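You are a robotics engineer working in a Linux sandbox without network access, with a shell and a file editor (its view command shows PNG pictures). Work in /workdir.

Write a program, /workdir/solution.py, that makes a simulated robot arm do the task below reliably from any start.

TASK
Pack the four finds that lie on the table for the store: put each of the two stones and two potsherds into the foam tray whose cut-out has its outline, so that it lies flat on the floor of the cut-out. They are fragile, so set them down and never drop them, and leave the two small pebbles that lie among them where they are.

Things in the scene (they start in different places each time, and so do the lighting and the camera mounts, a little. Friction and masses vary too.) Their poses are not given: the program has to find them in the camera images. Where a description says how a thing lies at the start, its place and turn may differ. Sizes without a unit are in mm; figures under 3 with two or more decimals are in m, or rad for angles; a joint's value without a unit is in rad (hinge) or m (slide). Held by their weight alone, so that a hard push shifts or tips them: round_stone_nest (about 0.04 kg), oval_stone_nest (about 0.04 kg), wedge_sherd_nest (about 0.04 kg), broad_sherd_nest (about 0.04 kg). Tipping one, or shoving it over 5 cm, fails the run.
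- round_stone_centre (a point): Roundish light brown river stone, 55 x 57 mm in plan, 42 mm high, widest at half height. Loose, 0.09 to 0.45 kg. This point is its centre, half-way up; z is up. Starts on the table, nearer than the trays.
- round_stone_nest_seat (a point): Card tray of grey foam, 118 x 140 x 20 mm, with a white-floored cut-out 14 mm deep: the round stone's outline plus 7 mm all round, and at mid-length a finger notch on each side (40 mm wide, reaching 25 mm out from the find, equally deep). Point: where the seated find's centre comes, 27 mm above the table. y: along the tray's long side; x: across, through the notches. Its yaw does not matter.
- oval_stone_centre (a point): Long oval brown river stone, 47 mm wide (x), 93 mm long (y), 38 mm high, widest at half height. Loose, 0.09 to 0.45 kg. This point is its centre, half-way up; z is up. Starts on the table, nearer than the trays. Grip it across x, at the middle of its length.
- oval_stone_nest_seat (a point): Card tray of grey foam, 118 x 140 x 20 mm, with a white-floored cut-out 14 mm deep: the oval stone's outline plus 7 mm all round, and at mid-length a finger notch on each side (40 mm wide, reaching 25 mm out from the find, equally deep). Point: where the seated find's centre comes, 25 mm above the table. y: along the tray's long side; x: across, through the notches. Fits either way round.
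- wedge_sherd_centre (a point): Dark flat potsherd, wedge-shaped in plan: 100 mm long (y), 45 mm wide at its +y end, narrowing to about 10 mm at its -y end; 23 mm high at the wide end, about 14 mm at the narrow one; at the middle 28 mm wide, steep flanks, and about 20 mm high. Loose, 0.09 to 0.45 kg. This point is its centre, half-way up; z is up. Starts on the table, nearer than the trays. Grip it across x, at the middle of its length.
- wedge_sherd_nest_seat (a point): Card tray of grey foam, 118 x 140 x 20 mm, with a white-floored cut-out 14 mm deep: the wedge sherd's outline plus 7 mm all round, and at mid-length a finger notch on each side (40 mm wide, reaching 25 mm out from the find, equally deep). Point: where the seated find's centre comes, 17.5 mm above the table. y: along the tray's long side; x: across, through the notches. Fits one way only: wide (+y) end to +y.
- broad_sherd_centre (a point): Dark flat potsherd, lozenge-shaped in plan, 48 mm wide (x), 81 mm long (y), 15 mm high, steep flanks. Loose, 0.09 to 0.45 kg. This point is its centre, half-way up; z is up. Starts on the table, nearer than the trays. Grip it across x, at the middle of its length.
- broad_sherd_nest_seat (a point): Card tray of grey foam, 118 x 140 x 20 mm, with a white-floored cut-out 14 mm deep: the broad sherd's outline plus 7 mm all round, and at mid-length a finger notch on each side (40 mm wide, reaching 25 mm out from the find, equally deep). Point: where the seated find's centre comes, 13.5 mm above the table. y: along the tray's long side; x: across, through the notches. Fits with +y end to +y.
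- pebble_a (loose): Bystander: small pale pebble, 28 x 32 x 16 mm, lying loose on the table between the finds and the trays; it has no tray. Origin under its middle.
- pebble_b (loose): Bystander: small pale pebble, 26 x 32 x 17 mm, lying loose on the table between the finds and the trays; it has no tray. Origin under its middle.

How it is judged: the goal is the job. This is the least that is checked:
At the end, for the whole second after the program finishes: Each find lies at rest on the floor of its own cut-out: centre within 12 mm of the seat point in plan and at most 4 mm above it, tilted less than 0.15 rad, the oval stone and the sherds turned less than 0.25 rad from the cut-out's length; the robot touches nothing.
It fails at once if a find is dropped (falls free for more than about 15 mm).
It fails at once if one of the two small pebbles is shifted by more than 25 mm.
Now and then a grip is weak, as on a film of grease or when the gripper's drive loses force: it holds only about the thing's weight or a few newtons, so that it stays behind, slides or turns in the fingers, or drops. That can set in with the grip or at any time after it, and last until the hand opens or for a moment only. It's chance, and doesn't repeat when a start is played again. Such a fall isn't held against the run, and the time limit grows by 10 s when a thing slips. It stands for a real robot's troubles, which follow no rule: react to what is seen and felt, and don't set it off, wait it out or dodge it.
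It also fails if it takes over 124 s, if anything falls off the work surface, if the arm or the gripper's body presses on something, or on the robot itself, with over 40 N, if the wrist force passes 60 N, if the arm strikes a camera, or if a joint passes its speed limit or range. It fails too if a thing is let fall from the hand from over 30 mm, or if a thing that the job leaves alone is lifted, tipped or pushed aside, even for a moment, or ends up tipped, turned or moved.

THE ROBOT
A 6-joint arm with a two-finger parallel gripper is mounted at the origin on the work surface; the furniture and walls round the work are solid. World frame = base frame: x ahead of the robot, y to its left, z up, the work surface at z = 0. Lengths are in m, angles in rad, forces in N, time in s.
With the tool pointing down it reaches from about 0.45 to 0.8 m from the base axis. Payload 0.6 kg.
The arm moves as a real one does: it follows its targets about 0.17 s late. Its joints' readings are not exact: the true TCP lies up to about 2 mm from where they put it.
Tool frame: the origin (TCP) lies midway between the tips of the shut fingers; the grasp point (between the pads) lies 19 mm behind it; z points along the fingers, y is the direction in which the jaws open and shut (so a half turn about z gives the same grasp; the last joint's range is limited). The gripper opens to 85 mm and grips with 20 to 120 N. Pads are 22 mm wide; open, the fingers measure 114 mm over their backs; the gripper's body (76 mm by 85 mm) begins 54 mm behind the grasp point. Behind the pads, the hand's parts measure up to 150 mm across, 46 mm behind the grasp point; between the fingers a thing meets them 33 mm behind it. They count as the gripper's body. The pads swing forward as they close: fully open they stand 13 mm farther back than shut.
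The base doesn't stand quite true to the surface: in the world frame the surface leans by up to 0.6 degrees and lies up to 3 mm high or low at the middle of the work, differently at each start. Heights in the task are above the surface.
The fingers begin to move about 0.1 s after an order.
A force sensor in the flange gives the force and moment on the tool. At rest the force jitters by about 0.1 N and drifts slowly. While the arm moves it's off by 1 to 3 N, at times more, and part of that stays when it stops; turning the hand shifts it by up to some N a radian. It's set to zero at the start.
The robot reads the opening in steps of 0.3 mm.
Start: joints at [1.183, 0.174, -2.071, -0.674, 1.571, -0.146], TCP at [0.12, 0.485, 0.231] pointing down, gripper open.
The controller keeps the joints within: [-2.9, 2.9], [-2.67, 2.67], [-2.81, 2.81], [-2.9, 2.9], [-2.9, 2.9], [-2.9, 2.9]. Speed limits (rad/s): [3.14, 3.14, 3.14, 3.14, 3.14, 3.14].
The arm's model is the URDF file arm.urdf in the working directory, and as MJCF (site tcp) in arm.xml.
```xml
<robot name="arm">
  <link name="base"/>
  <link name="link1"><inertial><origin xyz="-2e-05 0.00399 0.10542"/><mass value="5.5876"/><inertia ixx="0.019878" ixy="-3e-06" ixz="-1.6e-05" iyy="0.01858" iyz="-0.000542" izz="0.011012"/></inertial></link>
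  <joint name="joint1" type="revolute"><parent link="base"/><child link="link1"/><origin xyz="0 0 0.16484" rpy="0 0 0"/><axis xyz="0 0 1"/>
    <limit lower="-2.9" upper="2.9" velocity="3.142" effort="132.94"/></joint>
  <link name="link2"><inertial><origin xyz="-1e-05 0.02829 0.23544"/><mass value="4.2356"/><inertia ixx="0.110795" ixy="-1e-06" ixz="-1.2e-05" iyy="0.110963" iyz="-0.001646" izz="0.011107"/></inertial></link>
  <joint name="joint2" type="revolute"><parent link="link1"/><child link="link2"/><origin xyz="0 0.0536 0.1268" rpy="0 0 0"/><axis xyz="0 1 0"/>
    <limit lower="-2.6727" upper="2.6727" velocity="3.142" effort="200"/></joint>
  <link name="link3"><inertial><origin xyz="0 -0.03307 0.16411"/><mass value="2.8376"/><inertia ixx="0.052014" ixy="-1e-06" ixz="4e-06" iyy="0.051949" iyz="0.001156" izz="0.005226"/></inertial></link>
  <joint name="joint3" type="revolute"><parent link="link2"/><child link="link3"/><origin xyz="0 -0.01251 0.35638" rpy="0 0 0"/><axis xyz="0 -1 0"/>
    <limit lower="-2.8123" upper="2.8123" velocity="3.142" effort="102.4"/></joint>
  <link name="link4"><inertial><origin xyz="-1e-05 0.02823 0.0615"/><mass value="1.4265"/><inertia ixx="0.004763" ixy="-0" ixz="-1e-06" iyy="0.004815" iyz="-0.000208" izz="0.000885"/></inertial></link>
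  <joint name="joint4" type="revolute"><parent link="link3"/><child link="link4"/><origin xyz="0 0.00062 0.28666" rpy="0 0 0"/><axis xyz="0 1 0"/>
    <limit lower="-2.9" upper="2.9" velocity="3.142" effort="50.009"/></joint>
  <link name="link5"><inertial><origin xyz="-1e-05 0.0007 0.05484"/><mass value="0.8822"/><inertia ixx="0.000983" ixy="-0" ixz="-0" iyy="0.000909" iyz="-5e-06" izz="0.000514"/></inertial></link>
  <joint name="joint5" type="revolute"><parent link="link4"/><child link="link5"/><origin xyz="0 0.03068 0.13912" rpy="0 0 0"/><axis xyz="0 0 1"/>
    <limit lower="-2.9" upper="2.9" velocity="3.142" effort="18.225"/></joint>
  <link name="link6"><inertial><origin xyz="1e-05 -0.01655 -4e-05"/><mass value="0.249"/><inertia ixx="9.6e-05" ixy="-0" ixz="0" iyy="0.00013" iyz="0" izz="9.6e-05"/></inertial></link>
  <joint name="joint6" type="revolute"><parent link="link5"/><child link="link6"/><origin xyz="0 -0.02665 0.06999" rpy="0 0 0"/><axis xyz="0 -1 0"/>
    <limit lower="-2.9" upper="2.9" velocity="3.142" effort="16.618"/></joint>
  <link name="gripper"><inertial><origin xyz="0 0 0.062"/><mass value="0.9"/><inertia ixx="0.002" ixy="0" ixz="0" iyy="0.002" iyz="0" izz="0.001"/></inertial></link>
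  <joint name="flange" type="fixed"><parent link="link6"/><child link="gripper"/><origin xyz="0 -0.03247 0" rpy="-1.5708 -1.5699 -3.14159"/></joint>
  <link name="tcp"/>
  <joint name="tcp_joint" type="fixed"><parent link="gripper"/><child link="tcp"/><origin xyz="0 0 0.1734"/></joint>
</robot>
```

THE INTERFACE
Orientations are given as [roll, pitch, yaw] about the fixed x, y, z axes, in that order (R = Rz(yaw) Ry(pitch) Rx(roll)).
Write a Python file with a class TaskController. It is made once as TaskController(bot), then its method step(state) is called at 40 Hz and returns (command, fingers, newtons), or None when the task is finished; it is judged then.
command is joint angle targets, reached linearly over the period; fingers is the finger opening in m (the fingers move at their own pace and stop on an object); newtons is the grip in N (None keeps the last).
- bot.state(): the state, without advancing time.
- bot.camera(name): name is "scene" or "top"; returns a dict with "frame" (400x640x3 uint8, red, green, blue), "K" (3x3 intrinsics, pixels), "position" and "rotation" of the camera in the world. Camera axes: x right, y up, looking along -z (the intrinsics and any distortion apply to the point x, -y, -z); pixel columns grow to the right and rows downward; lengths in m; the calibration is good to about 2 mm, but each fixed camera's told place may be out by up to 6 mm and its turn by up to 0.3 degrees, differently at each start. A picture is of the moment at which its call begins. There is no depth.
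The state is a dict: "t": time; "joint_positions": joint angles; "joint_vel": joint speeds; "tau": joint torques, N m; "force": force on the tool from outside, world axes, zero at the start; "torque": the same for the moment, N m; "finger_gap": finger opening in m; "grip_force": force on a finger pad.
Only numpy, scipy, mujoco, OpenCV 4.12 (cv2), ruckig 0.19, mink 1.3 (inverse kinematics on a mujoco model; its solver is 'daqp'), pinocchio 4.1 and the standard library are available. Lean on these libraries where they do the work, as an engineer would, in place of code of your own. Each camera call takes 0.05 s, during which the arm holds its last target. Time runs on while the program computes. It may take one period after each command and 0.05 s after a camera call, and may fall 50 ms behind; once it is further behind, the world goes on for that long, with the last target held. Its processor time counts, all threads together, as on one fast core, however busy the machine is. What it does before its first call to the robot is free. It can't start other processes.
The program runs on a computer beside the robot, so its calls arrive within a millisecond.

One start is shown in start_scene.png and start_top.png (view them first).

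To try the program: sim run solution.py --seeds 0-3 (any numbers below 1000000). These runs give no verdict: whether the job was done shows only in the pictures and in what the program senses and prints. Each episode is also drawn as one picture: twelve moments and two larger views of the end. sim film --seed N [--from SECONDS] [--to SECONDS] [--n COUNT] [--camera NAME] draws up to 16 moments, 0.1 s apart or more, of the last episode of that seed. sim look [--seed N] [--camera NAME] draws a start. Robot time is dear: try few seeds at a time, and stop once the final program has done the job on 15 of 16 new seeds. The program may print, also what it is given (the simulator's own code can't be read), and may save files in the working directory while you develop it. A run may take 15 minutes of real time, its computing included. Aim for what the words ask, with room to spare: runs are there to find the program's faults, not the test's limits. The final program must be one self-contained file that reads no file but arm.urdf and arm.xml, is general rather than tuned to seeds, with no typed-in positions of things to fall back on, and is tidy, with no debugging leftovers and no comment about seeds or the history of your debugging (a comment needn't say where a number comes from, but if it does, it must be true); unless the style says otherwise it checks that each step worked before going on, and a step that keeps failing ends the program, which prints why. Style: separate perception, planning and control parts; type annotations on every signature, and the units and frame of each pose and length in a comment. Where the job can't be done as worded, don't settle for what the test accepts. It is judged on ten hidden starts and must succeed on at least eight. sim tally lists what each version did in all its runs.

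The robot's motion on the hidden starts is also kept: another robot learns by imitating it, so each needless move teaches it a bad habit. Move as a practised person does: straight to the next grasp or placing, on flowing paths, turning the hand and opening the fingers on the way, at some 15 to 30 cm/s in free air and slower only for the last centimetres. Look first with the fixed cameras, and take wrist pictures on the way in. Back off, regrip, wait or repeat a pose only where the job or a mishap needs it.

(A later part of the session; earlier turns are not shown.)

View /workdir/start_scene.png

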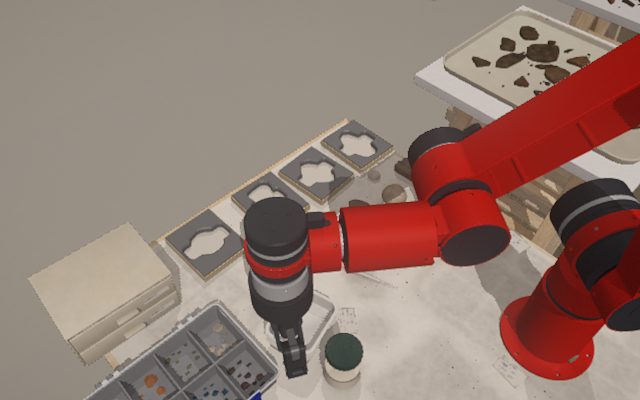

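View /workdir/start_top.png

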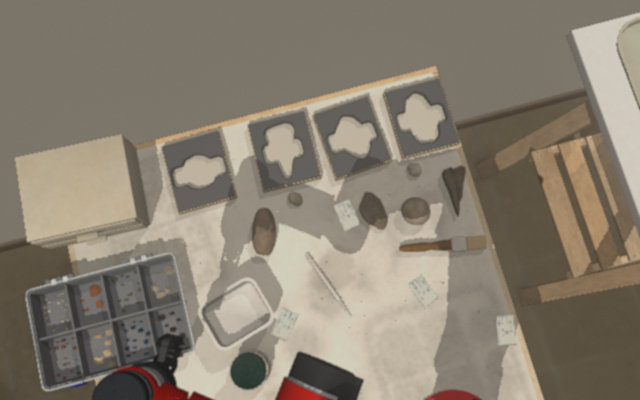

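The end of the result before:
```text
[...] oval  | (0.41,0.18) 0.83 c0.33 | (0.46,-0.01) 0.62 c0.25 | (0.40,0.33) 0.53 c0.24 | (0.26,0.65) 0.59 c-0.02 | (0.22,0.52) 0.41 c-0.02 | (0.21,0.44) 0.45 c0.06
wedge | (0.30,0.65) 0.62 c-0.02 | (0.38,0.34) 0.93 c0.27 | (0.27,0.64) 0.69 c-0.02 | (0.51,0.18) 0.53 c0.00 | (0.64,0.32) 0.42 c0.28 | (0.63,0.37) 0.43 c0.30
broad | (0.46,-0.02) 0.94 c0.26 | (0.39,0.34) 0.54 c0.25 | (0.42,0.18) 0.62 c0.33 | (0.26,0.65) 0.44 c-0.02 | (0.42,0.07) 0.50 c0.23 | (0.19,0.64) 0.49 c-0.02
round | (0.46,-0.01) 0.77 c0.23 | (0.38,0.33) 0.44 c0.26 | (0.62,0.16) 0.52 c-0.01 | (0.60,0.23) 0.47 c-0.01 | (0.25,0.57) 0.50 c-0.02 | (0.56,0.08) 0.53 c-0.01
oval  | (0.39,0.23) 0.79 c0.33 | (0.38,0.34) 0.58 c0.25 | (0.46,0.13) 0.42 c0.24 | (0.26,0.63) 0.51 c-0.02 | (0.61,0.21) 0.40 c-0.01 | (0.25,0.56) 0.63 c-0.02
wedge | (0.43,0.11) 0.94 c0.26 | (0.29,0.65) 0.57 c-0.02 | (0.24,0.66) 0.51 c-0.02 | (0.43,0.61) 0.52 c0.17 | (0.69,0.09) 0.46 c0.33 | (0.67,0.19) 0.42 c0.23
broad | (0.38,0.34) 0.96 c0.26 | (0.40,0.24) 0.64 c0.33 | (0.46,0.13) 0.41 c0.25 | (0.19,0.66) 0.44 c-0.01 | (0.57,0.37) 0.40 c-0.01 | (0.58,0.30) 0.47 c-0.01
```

```bash
cd /workdir; export OPENBLAS_NUM_THREADS=1; python - <<'E'
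from ed import *
rep("MIN_CAP_SCORE =","MIN_BROWNNESS = 0.13                   # finds have about 0.25, the table and the foam under 0.1\nMIN_CAP_SCORE =")
rep('''def segment_distance(''','''def brownness(colours: Array) -> Array:
    """Red less blue as a share of the brightness, which shadows hardly change."""
    return (colours[..., 0] - colours[..., 2]) / (colours[..., 1] + 1)


def segment_distance(''')
rep("def candidates(self, view: View, count: int) ->","def candidates(self, view: View, count: int, brown: bool = False) ->")
rep("/ level, -0.15, 0.15)","/ level, -0.06, 0.06)")
rep("""        best = np.where(self._reachable, answers""","""        allowed = self._reachable
        if brown:
            allowed = allowed & (cv2.GaussianBlur(brownness(colours), (0, 0), 2) > MIN_BROWNNESS)
        best = np.where(allowed, answers""")
rep("job.find_pattern.candidates(view, 3)","job.find_pattern.candidates(view, 6, brown=True)")
rep("job.tray_pattern.candidates(view, 3)","job.tray_pattern.candidates(view, 4)")
rep("""        base = self._support(job.kind, match.pose) if match.score > MIN_SCORE / 2 else 0.0
""","""        inside = place(0.6 * job.find_pattern.edges.points, match.pose)
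        colours = view.sample(np.c_[inside, np.full(len(inside), job.kind.height)][None])
        if match.score < 0.7 * MIN_SCORE or np.quantile(brownness(colours), 0.2) < MIN_BROWNNESS:
            return Match(match.pose, 0.0)
        base = self._support(job.kind, match.pose)
""")
save()
s=open('tl.py').read()
s=s.replace("sorted(glob.glob('pics/look_1??.png'))","['pics/look_%d.png'%i for i in range(4,44)]")
s=s.replace("ms=[j.find_pattern.fit(v,p) for p in j.find_pattern.candidates(v,6)]","cs=j.find_pattern.candidates(v,6,True);ms=[sc._fit_find(v,j,p) for p in cs];rk.append(np.argmax([np.linalg.norm(p[:2]-j.find.pose[:2])<.015 for p in cs])//2);P=S.place(.6*j.find_pattern.edges.points,j.find.pose);br.append(np.quantile(S.brownness(v.sample(np.c_[P,P[:,0]*0+j.kind.height][None])),.2))").replace("fs=[];","fs=[];rk=[];br=[];").replace("fs.append(max(m.score for m in ms if min(np.linalg.norm(m.pose[:2]-o.find.pose[:2]) for o in sc.jobs)>.03))","fs.append(max([0]+[m.score for m in ms if min(np.linalg.norm(m.pose[:2]-o.find.pose[:2]) for o in sc.jobs)>.03]))")
s=s.replace("'false',np.round(fs,2)","'false %.2f'%max(fs),'rank',max(rk),'br %.2f'%min(br)").replace("'room',np.round(room,1)","'room %.1f'%min(room)")
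open('tl.py','w').write(s)
E
python tl.py
```

View /workdir/pics/a.png

```text
0 T0.79 F [0.91 0.95 0.9  0.95] false 0.00 rank 0 br 0.20 P [0.98 0.92] room 9.0 yaw 0.5 base 0.0
1 T0.81 F [0.94 0.98 0.93 0.95] false 0.51 rank 0 br 0.25 P [0.92 0.92] room 9.0 yaw 0.1 base 0.0
2 T0.72 F [0.94 0.96 0.93 0.94] false 0.52 rank 0 br 0.22 P [0.79 0.77] room 9.0 yaw 0.4 base 0.0
3 T0.74 F [0.88 0.94 0.89 0.96] false 0.44 rank 0 br 0.19 P [0.87 0.85] room 9.0 yaw 0.5 base 0.0
4 T0.81 F [0.92 0.97 0.94 0.96] false 0.44 rank 0 br 0.21 P [0.92 0.88] room 9.0 yaw 0.4 base 0.0
5 T0.83 F [0.94 0.96 0.91 0.93] false 0.43 rank 0 br 0.24 P [0.95 0.79] room 9.0 yaw 0.3 base 0.0
6 T0.84 F [0.95 0.95 0.96 0.95] false 0.52 rank 0 br 0.16 P [0.94 0.66] room 9.0 yaw 0.2 base 0.0
7 T0.81 F [0.94 0.96 0.94 0.98] false 0.39 rank 0 br 0.20 P [0.95 0.89] room 9.0 yaw 0.2 base 0.0
8 T0.78 F [0.92 0.93 0.93 0.96] false 0.54 rank 0 br 0.28 P [0.89 0.82] room 9.0 yaw 0.2 base 0.0
9 T0.84 F [0.82 0.97 0.95 0.96] false 0.52 rank 0 br 0.21 P [0.92 0.9 ] room 3.5 yaw 0.7 base 0.0
10 T0.79 F [0.89 0.97 0.94 0.96] false 0.51 rank 0 br 0.19 P [0.94 0.79] room 9.0 yaw 0.2 base 0.0
11 T0.78 F [0.91 0.95 0.93 0.94] false 0.51 rank 0 br 0.20 P [0.85 0.63] room 9.0 yaw 0.3 base 0.0
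12 T0.75 F [0.89 0.97 0.94 0.95] false 0.44 rank 0 br 0.19 P [0.93 0.88] room 9.0 yaw 0.1 base 0.0
13 T0.75 F [0.96 0.94 0.95 0.96] false 0.46 rank 0 br 0.16 P [0.97 0.92] room 9.0 yaw 0.2 base 0.0
14 T0.78 F [0.77 0.94 0.94 0.96] false 0.52 rank 0 br 0.22 P [0.96 0.78] room 9.0 yaw 0.4 base 0.0
15 T0.84 F [0.94 0.97 0.97 0.95] false 0.43 rank 0 br 0.18 P [0.98 0.82] room 4.8 yaw 0.3 base 0.0
start_top.png T0.75 F [0.96 0.94 0.85 0.96] false 0.49 rank 0 br 0.23 P [0.87 0.71] room 4.0 yaw 0.2 base 0.0
pics/look_4.png T0.78 F [0.92 0.95 0.91 0.9 ] false 0.49 rank 0 br 0.18 P [0.98 0.87] room 9.0 yaw 0.3 base 0.0
pics/look_5.png T0.80 F [0.91 0.97 0.94 0.94] false 0.52 rank 0 br 0.21 P [0.94 0.84] room 9.0 yaw 0.1 base 0.0
pics/look_6.png T0.72 F [0.9  0.93 0.87 0.9 ] false 0.49 rank 0 br 0.16 P [0.96 0.7 ] room 9.0 yaw 0.4 base 0.0
pics/look_7.png T0.81 F [0.97 0.95 0.9  0.95] false 0.53 rank 0 br 0.18 P [0.95 0.9 ] room 8.8 yaw 0.5 base 0.0
pics/look_8.png T0.69 F [0.86 0.92 0.92 0.88] false 0.50 rank 0 br 0.18 P [0.96 0.88] room 9.0 yaw 0.1 base 0.0
pics/look_9.png T0.83 F [0.92 0.96 0.85 0.93] false 0.00 rank 0 br 0.20 P [0.96 0.88] room 9.0 yaw 0.2 base 0.0
pics/look_10.png T0.78 F [0.95 0.96 0.88 0.87] false 0.44 rank 0 br 0.19 P [0.91 0.9 ] room 9.0 yaw 0.6 base 0.0
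pics/look_11.png T0.84 F [0.93 0.96 0.94 0.9 ] false 0.54 rank 0 br 0.20 P [0.94 0.77] room 9.0 yaw 0.4 base 0.0
pics/look_12.png T0.77 F [0.9  0.96 0.88 0.9 ] false 0.46 rank 0 br 0.18 P [0.97 0.92] room 9.0 yaw 0.2 base 0.0
pics/look_13.png T0.76 F [0.95 0.96 0.94 0.96] false 0.48 rank 0 br 0.19 P [0.96 0.92] room 9.0 yaw 0.5 base 0.0
pics/look_14.png T0.78 F [0.92 0.95 0.91 0.94] false 0.49 rank 0 br 0.21 P [0.78 0.64] room 9.0 yaw 0.3 base 0.0
pics/look_15.png T0.70 F [0.96 0.97 0.94 0.93] false 0.46 rank 0 br 0.25 P [0.94 0.84] room 9.0 yaw 0.5 base 0.0
pics/look_16.png T0.79 F [0.93 0.96 0.91 0.96] false 0.57 rank 0 br 0.22 P [0.96 0.91] room 9.0 yaw 0.5 base 0.0
pics/look_17.png T0.81 F [0.93 0.97 0.88 0.92] false 0.41 rank 0 br 0.16 P [0.96 0.91] room 9.0 yaw 0.1 base 0.0
pics/look_18.png T0.80 F [0.95 0.94 0.92 0.97] false 0.47 rank 0 br 0.22 P [0.9  0.72] room 9.0 yaw 0.3 base 0.0
pics/look_19.png MISSING [(True, True), (True, True), (True, False), (True, True)]
pics/look_20.png T0.75 F [0.92 0.94 0.91 0.95] false 0.00 rank 0 br 0.14 P [0.95 0.9 ] room 9.0 yaw 0.7 base 0.0
pics/look_21.png T0.76 F [0.93 0.94 0.92 0.93] false 0.49 rank 0 br 0.19 P [0.94 0.87] room 9.0 yaw 0.5 base 0.0
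pics/look_22.png T0.82 F [0.9  0.97 0.95 0.96] false 0.48 rank 0 br 0.20 P [0.96 0.76] room 9.0 yaw 0.3 base 0.0
pics/look_23.png T0.85 F [0.93 0.95 0.95 0.96] false 0.43 rank 0 br 0.15 P [0.95 0.9 ] room 9.0 yaw 0.1 base 0.0
pics/look_24.png T0.80 F [0.9  0.97 0.9  0.97] false 0.42 rank 0 br 0.18 P [0.96 0.89] room 9.0 yaw 0.3 base 0.0
pics/look_25.png T0.73 F [0.88 0.95 0.93 0.9 ] false 0.50 rank 0 br 0.14 P [0.96 0.9 ] room 9.0 yaw 0.3 base 0.0
pics/look_26.png T0.78 F [0.92 0.94 0.94 0.9 ] false 0.47 rank 0 br 0.17 P [0.88 0.77] room 9.0 yaw 0.2 base 0.0
pics/look_27.png T0.75 F [0.96 0.96 0.96 0.93] false 0.48 rank 0 br 0.22 P [0.89 0.85] room 9.0 yaw 0.3 base 0.0
pics/look_28.png T0.83 F [0.92 0.95 0.89 0.95] false 0.52 rank 0 br 0.21 P [0.97 0.72] room 8.2 yaw 0.2 base 0.0
pics/look_29.png T0.78 F [0.98 0.91 0.92 0.96] false 0.53 rank 0 br 0.19 P [0.94 0.88] room 9.0 yaw 0.7 base 0.0
pics/look_30.png T0.75 F [0.9  0.96 0.95 0.95] false 0.41 rank 0 br 0.21 P [0.96 0.93] room 9.0 yaw 0.4 base 0.0
pics/look_31.png T0.75 F [0.93 0.97 0.94 0.96] false 0.41 rank 0 br 0.15 P [0.97 0.9 ] room 9.0 yaw 0.3 base 0.0
pics/look_32.png T0.75 F [0.83 0.93 0.92 0.96] false 0.51 rank 0 br 0.18 P [0.86 0.79] room 9.0 yaw 0.3 base 0.0
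pics/look_33.png T0.75 F [0.87 0.94 0.93 0.89] false 0.54 rank 0 br 0.22 P [0.96 0.89] room 9.0 yaw 0.3 base 0.0
pics/look_34.png T0.75 F [0.95 0.93 0.96 0.93] false 0.49 rank 0 br 0.16 P [0.94 0.82] room 9.0 yaw 0.7 base 0.0
pics/look_35.png T0.78 F [0.91 0.94 0.93 0.93] false 0.52 rank 0 br 0.22 P [0.85 0.84] room 9.0 yaw 0.5 base 0.0
pics/look_36.png T0.75 F [0.86 0.92 0.89 0.95] false 0.52 rank 0 br 0.23 P [0.93 0.89] room 9.0 yaw 0.4 base 0.0
pics/look_37.png T0.82 F [0.95 0.96 0.93 0.95] false 0.49 rank 0 br 0.17 P [0.98 0.96] room 5.5 yaw 0.6 base 0.0
pics/look_38.png T0.74 F [0.91 0.97 0.93 0.91] false 0.50 rank 0 br 0.22 P [0.97 0.95] room 9.0 yaw 0.4 base 0.0
pics/look_39.png T0.75 F [0.77 0.95 0.87 0.94] false 0.51 rank 0 br 0.26 P [0.95 0.8 ] room 9.0 yaw 0.4 base 0.0
pics/look_40.png T0.85 F [0.93 0.95 0.87 0.96] false 0.55 rank 0 br 0.17 P [0.89 0.83] room 9.0 yaw 0.7 base 0.0
pics/look_41.png T0.75 F [0.88 0.92 0.94 0.96] false 0.52 rank 0 br 0.22 P [0.9  0.77] room 9.0 yaw 0.2 base 0.0
pics/look_42.png T0.84 F [0.93 0.96 0.92 0.96] false 0.00 rank 0 br 0.16 P [0.96 0.91] room 9.0 yaw 0.3 base 0.0
pics/look_43.png T0.81 F [0.9  0.96 0.93 0.92] false 0.39 rank 0 br 0.18 P [0.97 0.79] room 9.0 yaw 0.3 base 0.0
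```

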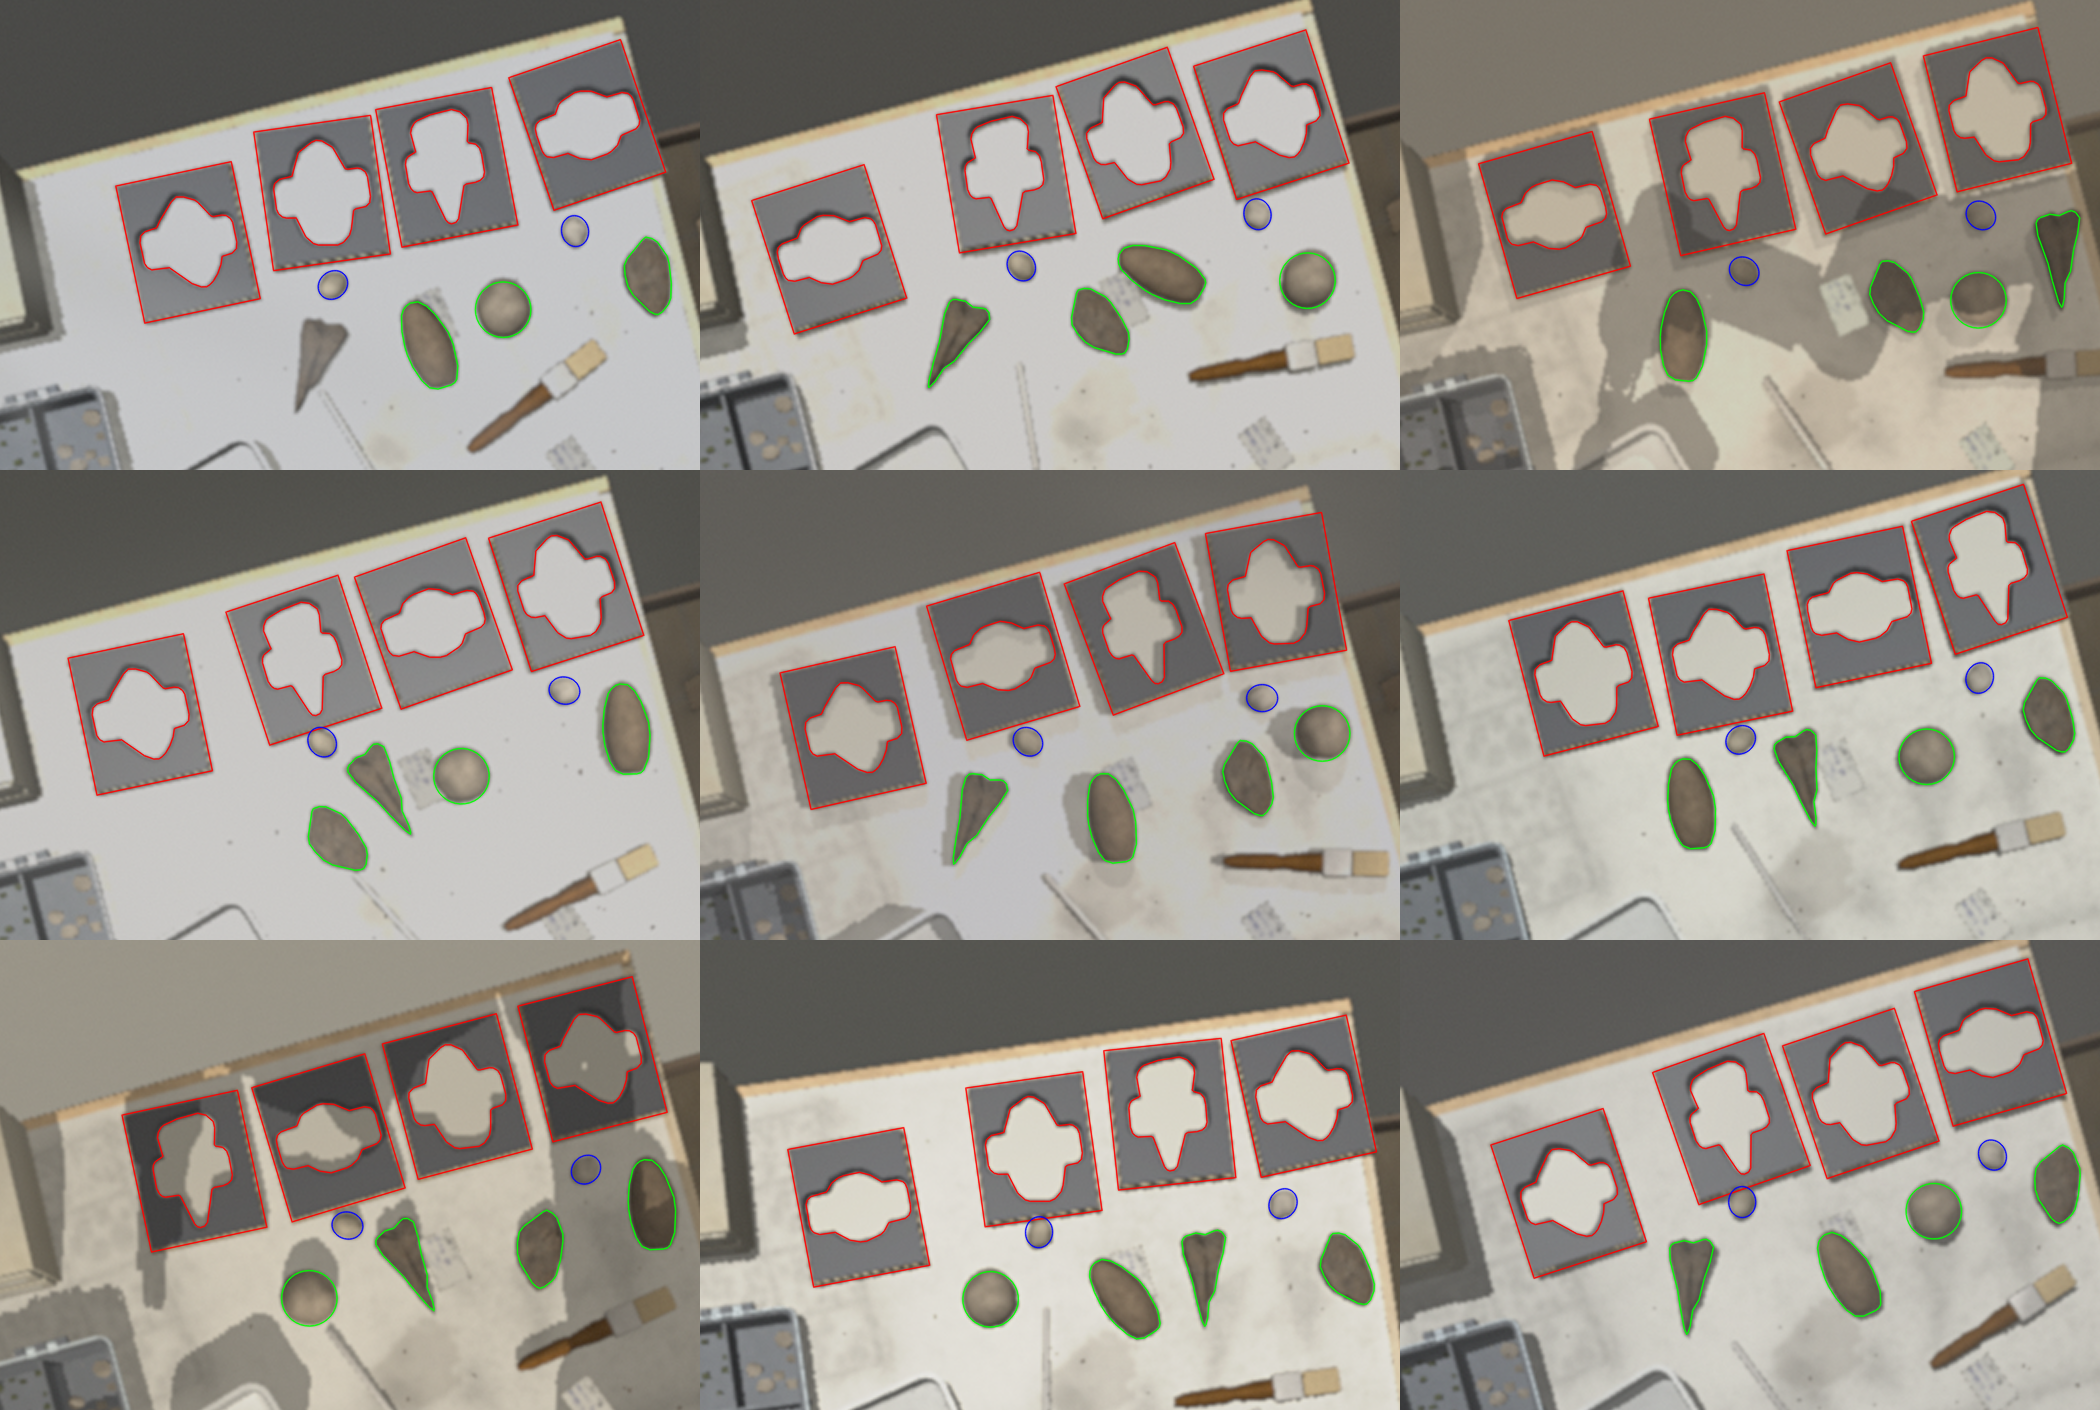

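```bash
cd /workdir; export OPENBLAS_NUM_THREADS=1; python - <<'E'
from ed import *
rep("MIN_BROWNNESS = 0.13                   # finds have about 0.25, the table and the foam under 0.1\n","BROWNNESS = (0.06, 0.15)               # from grey, like the foam, to clearly brown, like a find\n")
rep("count: int, brown: bool = False) ->","count: int) ->")
between("        allowed = self._reachable\n","        best = np.where(allowed","")
rep("np.where(allowed,","np.where(self._reachable,")
rep("candidates(view, 6, brown=True)","candidates(view, 5)")
between("        inside = place(0.6","    def _support",'''        base = self._support(job.kind, match.pose) if match.score > 0.7 * MIN_SCORE else 0.0
        if base:
            match = job.find_pattern.fit(view, match.pose, base)
        inside = place(0.6 * job.find_pattern.edges.points, match.pose)
        colours = view.sample(np.c_[inside, np.full(len(inside), base + job.kind.height)][None])
        doubt = np.interp(np.quantile(brownness(colours), 0.2), BROWNNESS, (0.15, 0.0))
        return Match(match.pose, match.score - doubt, base)

''')
rep("            if job.find and view.hidden","            if job.find and view.hidden")
save()
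E
sed -i 's/v,6,True/v,5/' tl.py; python tl.py | awk '{print}' > tl.log; grep -c . tl.log; grep MISS tl.log; grep -o 'rank [0-9]' tl.log | sort | uniq -c; grep -o 'false [0-9.]*' tl.log | sort | tail -4; grep look_19 tl.log
cat > inj.py <<'E'
"""fault injection wrapper (development only); faults come from /workdir/faults.txt, one per pick"""
import sys,numpy as np
sys.path.insert(0,'/workdir')
import dev,solution as S
F=eval(open('/workdir/faults.txt').read())
class TaskController(dev.TaskController):
    def _put(s,job,grip):
        f=F.get(job.kind.name[0]) if job.tries==1 else None
        a=s._arm
        if f=='stay':   # leave it behind, then let the fingers shut
            held=a.held;yield from a.begin_opening(grip.opening);yield from a.finish_opening()
            for i in range(30): yield from a.tick(a.target+S.upward(.0017))
            yield from a.begin_closing();a.held=held
        elif f is not None:   # set it down at a wrong place (tray frame, mm and rad)
            seat=s._world(job.tray);m=grip.middle+np.array(f[:2])/1e3
            grip=S.Grip(grip.pick,grip.put+[0,0,f[2]],m,grip.width,grip.opening,grip.room)
        yield from super()._put(job,grip)
    def _inspect(s,*a,**k):
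        yield from super()._inspect(*a,**k)
        print('  t %.1f seen'%s.log[-1][0]['t'],[(j.kind.name[0],'%.2f b%.0f m%.0f'%(j.find.score,j.find.base*1e3,j.misfit(j.find.pose)*1e3)) for j in s._scene.jobs if j.find])
E
echo "{'r':'stay','w':(0,0,.35),'b':(12,6,0),'o':(0,14,0.1)}" > faults.txt; sim run inj.py --seeds 9,11
```

```text
57
     56 rank 0
      1 rank 1
false 0.52
false 0.53
false 0.54
false 0.54
pics/look_19.png T0.78 F [0.87 0.96 0.84 0.95] false 0.46 rank 0 br 0.10 P [0.97 0.94] room 4.2 yaw 0.6 base 0.0
seed 9: ran (33.71 s, 0.36 s of it while the program computed)
  peaks (forces smoothed over 0.04 s; joint_speed as a share of its limit): {'wrist_N': 11.88, 'joint_speed': 0.54}
  printed:
    wedge sherd: it touched down +13 mm from the floor's depth; looking.
      t 6.8 seen [('r', '0.82 b0 m478'), ('o', '0.97 b0 m128'), ('w', '0.93 b6 m2'), ('b', '0.96 b0 m269')]
    broad sherd: it touched down +10 mm from the floor's depth; looking.
      t 17.1 seen [('r', '0.82 b0 m478'), ('o', '0.81 b6 m12'), ('w', '0.93 b6 m2'), ('b', '0.80 b6 m5')]
    round stone: it slipped out of the fingers; looking again.
      t 21.1 seen [('r', '0.83 b0 m478'), ('o', '0.85 b13 m11'), ('w', '0.93 b6 m2'), ('b', '0.81 b6 m5')]
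    oval stone: it touched down +5 mm from the floor's depth; looking.
      t 32.3 seen [('r', '0.78 b6 m3'), ('o', '0.90 b6 m1'), ('w', '0.93 b6 m2'), ('b', '0.81 b6 m5')]
    All four finds lie in their cut-outs.
    ID 210683 table -0.6 cam [8.  1.8]
      round stone tries 2 off [ 1.4 -2.6] yaw -0.163 misfit 3.0 score 0.78 0.79
      oval stone tries 2 off [-0.1  1. ] yaw 0.033 misfit 1.4 score 0.90 0.82
      wedge sherd tries 1 off [-2.3 -0.6] yaw 0.005 misfit 2.5 score 0.93 0.86
      broad sherd tries 1 off [3.2 2.7] yaw -0.046 misfit 5.0 score 0.81 0.81
seed 11: ran (33.46 s, 0.31 s of it while the program computed)
  peaks (forces smoothed over 0.04 s; joint_speed as a share of its limit): {'wrist_N': 10.81, 'joint_speed': 0.32}
  printed:
    broad sherd: it touched down +13 mm from the floor's depth; looking.
      t 6.7 seen [('r', '0.91 b0 m264'), ('o', '0.95 b0 m216'), ('w', '0.93 b0 m231'), ('b', '0.91 b6 m5')]
    round stone: it slipped out of the fingers; looking again.
      t 11.0 seen [('r', '0.92 b0 m265'), ('o', '0.95 b0 m216'), ('w', '0.93 b0 m231'), ('b', '0.91 b6 m4')]
    wedge sherd: it touched down +13 mm from the floor's depth; looking.
      t 16.4 seen [('r', '0.92 b0 m265'), ('o', '0.95 b0 m216'), ('w', '0.93 b6 m4'), ('b', '0.91 b6 m4')]
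      t 26.6 seen [('r', '0.69 b6 m2'), ('o', '0.88 b6 m12'), ('w', '0.93 b6 m4'), ('b', '0.91 b6 m4')]
      t 32.1 seen [('r', '0.69 b6 m2'), ('o', '0.94 b6 m2'), ('w', '0.93 b6 m4'), ('b', '0.91 b6 m4')]
    All four finds lie in their cut-outs.
    ID 199665 table -2.8 cam [-7.6 -1. ]
      round stone tries 2 off [-1.  -1.2] yaw -0.189 misfit 1.5 score 0.69 0.79
      oval stone tries 2 off [-1.1 -0.4] yaw 0.043 misfit 1.9 score 0.94 0.80
      wedge sherd tries 1 off [-3.1 -0. ] yaw 0.034 misfit 4.3 score 0.93 0.78
      broad sherd tries 1 off [4.2 1. ] yaw -0.008 misfit 4.4 score 0.91 0.72
seed 9 drawn, picture: /workdir/pics/film_30_9.png
seed 11 drawn, picture: /workdir/pics/film_30_11.png
2 run
```

```bash
cd /workdir; cat > shots.py <<'E'
import sys
from util import *
ims=[]
for a in sys.argv[1:]:
    n,ts=a.split(':');d=pickle.load(open(f'data/r{n}.pkl','rb'))
    for t in ts.split(','):
        st,c=min(d['shots'],key=lambda s:abs(s[0]['t']-float(t)));im=cv2.resize(rect(c,.02,.33,.7,-.06,.58),None,fx=1.45,fy=1.45,interpolation=cv2.INTER_CUBIC)
        cv2.putText(im,f"{n} {st['t']:.1f}",(5,20),0,.7,(255,255,0),2);ims.append(im)
ims+=[ims[0]*0]*(len(ims)%2)
cv2.imwrite('pics/a.png',np.vstack([np.hstack(ims[i:i+2]) for i in range(0,len(ims),2)])[...,::-1])
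E
python shots.py 210683:17,21,99 199665:16.4,26.6,99; python show.py 210683 4.2 6.2 2
```

View /workdir/pics/a.png

```text
4.200 376.9 361.8 36.7 -1.94 tz 45.9 o 0.0 g 30.2 gf 44 [-5.1 -0.7 -3.7] [0.04 0.18 0.08] _put/_put/_move
4.250 384.2 359.8 40.1 -1.90 tz 45.9 o 0.0 g 30.2 gf 44 [-4.3 -1.6 -3.9] [0.05 0.13 0.08] _put/_put/_move
4.300 393.0 357.2 42.1 -1.85 tz 45.9 o 0.0 g 30.2 gf 44 [-4.5 -1.5 -3.4] [0.03 0.12 0.07] _put/_put/_move
4.350 402.8 353.9 43.0 -1.79 tz 45.9 o 0.0 g 30.2 gf 44 [-3.9 -0.9 -4.6] [0.01 0.11 0.06] _put/_put/_move
4.400 413.9 350.6 44.0 -1.73 tz 45.9 o 0.0 g 30.2 gf 44 [-4.  -1.4 -4.7] [-0.    0.09  0.07] _put/_put/_move
4.450 425.8 347.1 44.6 -1.67 tz 45.9 o 0.0 g 30.2 gf 44 [-2.2 -0.9 -4.6] [0.02 0.05 0.07] _put/_put/_move
4.500 437.8 343.4 44.7 -1.60 tz 45.8 o 0.0 g 30.2 gf 44 [-3.4 -0.9 -4.3] [-0.    0.06  0.06] _put/_put/_move
4.550 449.8 339.5 44.6 -1.53 tz 45.3 o 0.0 g 30.2 gf 44 [-2.5 -1.5 -3.7] [-0.01  0.06  0.06] _put/_put/_move
4.600 462.0 335.7 44.4 -1.46 tz 43.8 o 0.0 g 30.2 gf 44 [-2.3 -1.5 -4.9] [-0.01  0.06  0.05] _put/_put/_move
4.650 474.3 331.9 44.2 -1.40 tz 40.9 o 0.0 g 30.2 gf 44 [-1.8 -1.4 -4.5] [-0.03  0.03  0.06] _put/_put/_move
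4.700 486.5 328.3 43.8 -1.33 tz 37.3 o 0.0 g 30.2 gf 44 [-1.3 -2.5 -4.1] [-0.02  0.    0.05] _put/_put/_move
4.750 498.0 324.8 42.6 -1.27 tz 33.6 o 0.0 g 30.2 gf 44 [-0.7 -2.5 -4.3] [-0.03 -0.04  0.03] _put/_put/_move
4.800 508.1 321.6 40.6 -1.22 tz 30.5 o 0.0 g 30.2 gf 44 [-0.5 -2.7 -4.3] [-0.06 -0.08  0.03] _put/_put/_move
4.850 516.4 318.8 37.6 -1.17 tz 28.2 o 0.0 g 30.2 gf 44 [-0.7 -2.  -4.5] [-0.06 -0.06  0.04] _put/_put/_move
4.900 522.7 316.4 34.2 -1.13 tz 26.4 o 0.0 g 30.2 gf 44 [-0.1 -1.3 -4.3] [-0.06 -0.07  0.03] _put/_put/_move
4.950 527.2 314.6 31.0 -1.11 tz 24.7 o 0.0 g 30.2 gf 44 [-0.9 -2.  -4.5] [-0.08 -0.05  0.03] _put/_put/_move
5.000 530.1 313.5 28.2 -1.09 tz 22.9 o 0.0 g 30.2 gf 44 [-0.7 -2.1 -5.3] [-0.06 -0.01  0.05] _put/_put/feel_down
5.050 532.1 312.9 25.9 -1.08 tz 21.2 o 0.0 g 30.2 gf 44 [-1.5 -1.9 -5.2] [-0.06  0.04  0.03] _put/_put/feel_down
5.100 533.8 312.7 23.8 -1.07 tz 19.4 o 0.0 g 30.2 gf 44 [-1.  -1.5 -4.5] [-0.04  0.04  0.05] _put/_put/feel_down
5.150 535.5 312.8 22.3 -1.06 tz 17.7 o 0.0 g 30.2 gf 44 [-1.8 -2.2 -4.5] [-0.08  0.03  0.03] _put/_put/feel_down
5.200 536.9 313.3 21.1 -1.06 tz 15.9 o 0.0 g 30.2 gf 44 [-1.9 -1.7 -3.8] [-0.04  0.02  0.04] _put/_put/feel_down
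5.250 537.9 313.7 19.9 -1.06 tz 14.2 o 0.0 g 30.2 gf 44 [-1.4 -2.  -2. ] [ 0.02 -0.    0.04] _put/_put/feel_down
5.300 539.2 314.3 19.7 -1.06 tz 13.5 o 0.0 g 30.2 gf 44 [-1.9 -2.3  0.3] [-0.03  0.2   0.03] _put/_put/feel_down
5.350 540.1 314.7 19.6 -1.06 tz 19.6 o 0.0 g 30.2 gf 45 [-3.6 -2.4  5.5] [-0.04  0.46  0.04] _put/_put/stop
5.400 540.8 315.0 19.5 -1.06 tz 19.6 o 38.2 g 30.2 gf 45 [-2.6 -2.4  7.6] [0.02 0.38 0.04] _put/_put/finish_opening
5.500 539.3 314.0 19.3 -1.06 tz 19.6 o 38.2 g 32.6 gf 0 [-1.7 -1.6  0.1] [-0.02 -0.04  0.04] _put/_put/finish_opening
5.550 537.3 313.0 18.2 -1.06 tz 19.6 o 38.2 g 37.9 gf 0 [-0.6 -2.2 -0.3] [-0.11 -0.03  0.03] _put/_put/_inspect/_inspect/_move
5.600 536.5 312.6 18.1 -1.06 tz 20.0 o 38.2 g 38.2 gf 0 [-1.5 -1.3 -0.5] [-0.04  0.02  0.03] _put/_put/_inspect/_inspect/_move
5.650 536.7 312.7 18.8 -1.06 tz 21.5 o 38.2 g 38.2 gf 0 [-1.5 -1.6 -0.3] [-0.    0.    0.03] _put/_put/_inspect/_inspect/_move
5.700 536.9 312.7 19.4 -1.06 tz 24.9 o 38.2 g 38.2 gf 0 [-0.8 -1.4 -0.6] [-0.01 -0.02  0.03] _put/_put/_inspect/_inspect/_move
5.750 536.7 312.6 19.9 -1.06 tz 30.5 o 38.2 g 38.2 gf 0 [-1.  -1.7 -0.5] [-0.01 -0.01  0.03] _put/_put/_inspect/_inspect/_move
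5.800 536.1 312.3 21.0 -1.06 tz 38.2 o 38.2 g 38.2 gf 0 [-1.1 -1.7 -1.6] [-0.01 -0.    0.04] _put/_put/_inspect/_inspect/_move
5.850 535.7 312.1 23.7 -1.06 tz 47.2 o 38.2 g 38.2 gf 0 [-1.7 -0.9 -2.4] [-0.01 -0.    0.04] _put/_put/_inspect/_inspect/_move
5.900 535.6 311.9 28.5 -1.06 tz 56.7 o 38.2 g 38.2 gf 0 [-1.1 -1.  -2.3] [-0.   -0.01  0.03] _put/_put/_inspect/_inspect/_move
5.950 535.7 311.4 35.3 -1.06 tz 66.1 o 38.2 g 38.2 gf 0 [-1.4 -1.  -0.9] [ 0.01 -0.03  0.04] _put/_put/_inspect/_inspect/_move
6.000 535.7 310.0 43.5 -1.06 tz 74.5 o 38.2 g 38.2 gf 0 [-0.8 -1.1 -0.8] [ 0.04 -0.03  0.02] _put/_put/_inspect/_inspect/_move
6.050 535.1 307.2 52.4 -1.05 tz 81.3 o 38.2 g 38.2 gf 0 [ 0.1 -0.2 -1.4] [ 0.05 -0.03  0.03] _put/_put/_inspect/_inspect/_move
6.100 534.0 302.5 61.4 -1.05 tz 85.9 o 38.2 g 38.2 gf 0 [-0.6 -0.6 -1.1] [ 0.06 -0.02  0.03] _put/_put/_inspect/_inspect/_move
6.150 532.4 296.0 70.0 -1.05 tz 88.4 o 38.2 g 38.2 gf 0 [-0.9 -0.9 -0.7] [ 0.05 -0.03  0.04] _put/_put/_inspect/_inspect/_move
6.200 530.3 287.4 77.5 -1.05 tz 89.3 o 38.2 g 38.2 gf 0 [-0.9  0.  -1. ] [ 0.06 -0.03  0.04] _put/_put/_inspect/_inspect/_move
```

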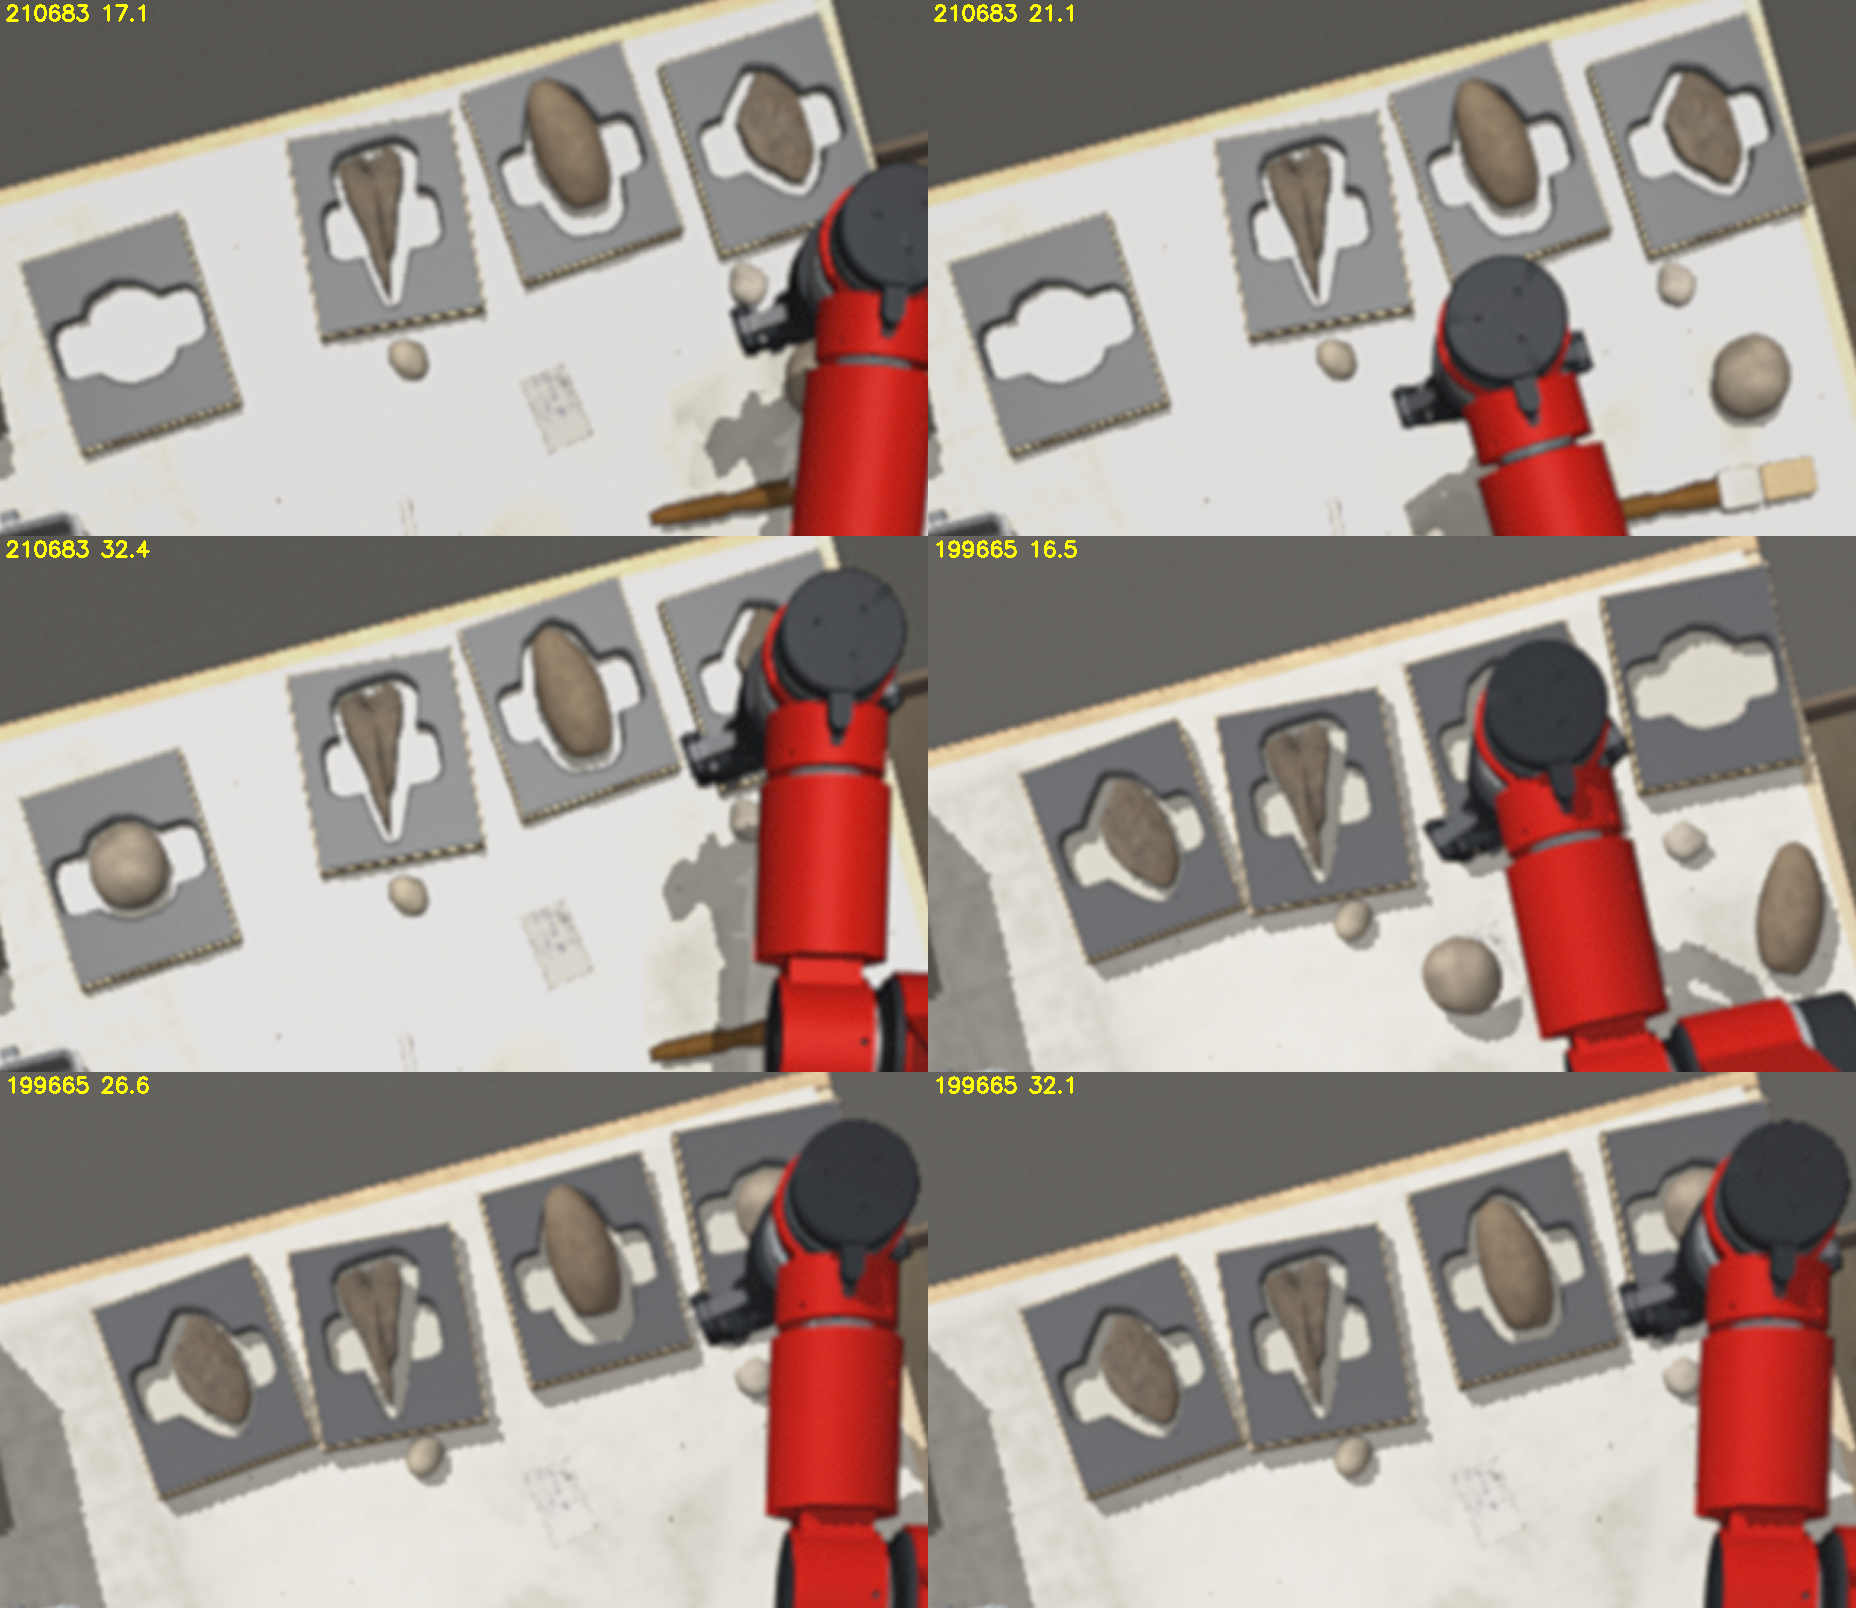

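```bash
cd /workdir; python - <<'E'
from ed import *
rep("cut-out's rim\n","cut-out's rim\nMAX_MISFIT_UNFELT = 0.003              # m, likewise for a find that was not felt to reach the floor\n")
rep("        self.confirmed = False  #","        self.felt = False       # it was felt to touch down at the depth of the floor\n        self.confirmed = False  #")
rep("""        self.laid = self.confirmed = find is not None and self.misfit(find.pose) < MAX_MISFIT
""","""        allowed = MAX_MISFIT if self.felt or self.confirmed else MAX_MISFIT_UNFELT
        self.laid = self.confirmed = find is not None and self.misfit(find.pose) < allowed
        self.felt &= self.laid
""")
rep("        if abs(miss) > FLOOR_DOUBT:\n","        if not job.felt:\n")
rep("        miss = arm.pose[2] - floor\n","        miss = arm.pose[2] - floor\n        job.felt = bool(abs(miss) < FLOOR_DOUBT)\n")
rep("""                baseline, self._grip = self._baseline(), LIGHT_GRIP
""","""                baseline = self._baseline()
                if self.held is not None and self.pose[2] > surface:
                    yield from self._ease_grip()
""")
rep("""    def begin_closing(""","""    def _ease_grip(self) -> Steps[None]:
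        \"\"\"Stop sinking, and hold the find loosely enough for it to swivel.\"\"\"
        self._grip = LIGHT_GRIP
        yield from self.stop()
        for _ in range(8):
            yield from self.tick()

    def begin_closing(""")
save()
s=open('inj.py').read()
s=s.replace("        elif f is not None:","""        elif isinstance(f,float):
            t0=a.target.copy()
            for i in range(40):
                TILT[0]=f*(1-max(0,i-12)/27);yield from a.tick(t0+S.upward(.04*min(1,i/25)))
            for i in range(10): yield from a.tick()
            job.find=S.Match(job.find.pose,job.find.score,.047);a.slipped=True
        elif f is not None:""")
s=s.replace("    def _put(","""    def _grasp(s,job,grip):
        f=F.get(job.kind.name[0]) if job.tries==1 else None
        if isinstance(f,float):
            t0=s._arm.target.copy()
            for i in range(45):
                TILT[0]=f*min(1,i/30);yield from s._arm.tick(t0+S.upward(.007*min(1,i/15)))
        yield from super()._grasp(job,grip)
    def _put(""",1)
s=s.replace("class TaskC","""TILT=[0.]
class SO3:
    @staticmethod
    def from_rpy_radians(r,p,y): return real.SO3.from_rpy_radians(r,p+TILT[0],y)
import mink as real,types
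S.mink=types.SimpleNamespace(**{**vars(real),'SO3':SO3})
class TaskC""",1)
open('inj.py','w').write(s)
E
echo "{'r':(0,45,0),'w':0.5,'b':(5,-45,1.2),'o':-0.45}" > faults.txt; sim run inj.py --seeds 12,13
```

```text
seed 12: ran (51.6 s, 0.53 s of it while the program computed)
  peaks (forces smoothed over 0.04 s; joint_speed as a share of its limit): {'wrist_N': 11.63, 'joint_speed': 0.61}
  printed:
    broad sherd: it touched down +15 mm from the floor's depth; looking.
      t 16.3 seen [('r', '0.90 b0 m296'), ('o', '0.97 b0 m318'), ('w', '0.88 b6 m7'), ('b', '0.96 b20 m29')]
    oval stone: it touched down +19 mm from the floor's depth; looking.
      t 30.2 seen [('r', '0.90 b0 m296'), ('o', '0.97 b6 m5'), ('w', '0.88 b6 m7'), ('b', '0.95 b6 m1')]
    round stone: it touched down +13 mm from the floor's depth; looking.
      t 35.7 seen [('r', '0.80 b20 m46'), ('o', '0.98 b6 m5'), ('w', '0.85 b6 m8'), ('b', '0.95 b6 m1')]
      t 50.2 seen [('r', '0.76 b6 m2'), ('o', '0.94 b6 m1'), ('w', '0.96 b6 m1'), ('b', '0.95 b6 m1')]
    All four finds lie in their cut-outs.
    ID 199549 table 1.3 cam [-1.   2.6]
      round stone tries 2 off [ 0.9 -1.3] yaw 0.237 misfit 1.6 score 0.76 0.78
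      oval stone tries 2 off [-0.4  0.3] yaw 0.010 misfit 0.7 score 0.94 0.79
      wedge sherd tries 2 off [-0.1 -1.5] yaw 0.007 misfit 1.0 score 0.96 0.78
      broad sherd tries 2 off [-0.5  1.5] yaw -0.017 misfit 1.4 score 0.95 0.75
seed 13: ran (46.48 s, 0.51 s of it while the program computed)
  peaks (forces smoothed over 0.04 s; joint_speed as a share of its limit): {'wrist_N': 13.03, 'joint_speed': 0.59}
  printed:
    round stone: it touched down +13 mm from the floor's depth; looking.
      t 6.8 seen [('r', '0.83 b20 m42'), ('o', '0.94 b0 m161'), ('w', '0.95 b0 m274'), ('b', '0.93 b0 m180')]
    oval stone: it touched down +20 mm from the floor's depth; looking.
      t 15.1 seen [('r', '0.83 b20 m42'), ('o', '0.79 b6 m9'), ('w', '0.95 b0 m274'), ('b', '0.93 b0 m180')]
    broad sherd: it touched down +14 mm from the floor's depth; looking.
      t 30.1 seen [('r', '0.85 b20 m42'), ('o', '0.83 b6 m9'), ('w', '0.96 b6 m1'), ('b', '0.93 b20 m28')]
      t 45.1 seen [('r', '0.76 b6 m2'), ('o', '0.81 b6 m1'), ('w', '0.96 b6 m1'), ('b', '0.96 b6 m5')]
    All four finds lie in their cut-outs.
    ID 235498 table 0.7 cam [2.7 1.1]
      round stone tries 2 off [-0.2  1.5] yaw -0.167 misfit 1.5 score 0.76 0.82
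      oval stone tries 2 off [-0.8  1. ] yaw -0.037 misfit 1.3 score 0.81 0.73
      wedge sherd tries 1 off [-0.3 -0.6] yaw 0.021 misfit 1.1 score 0.96 0.86
      broad sherd tries 2 off [-3.  -1.7] yaw -0.084 misfit 5.2 score 0.96 0.81
seed 12 drawn, picture: /workdir/pics/film_32_12.png
seed 13 drawn, picture: /workdir/pics/film_32_13.png
2 run
```

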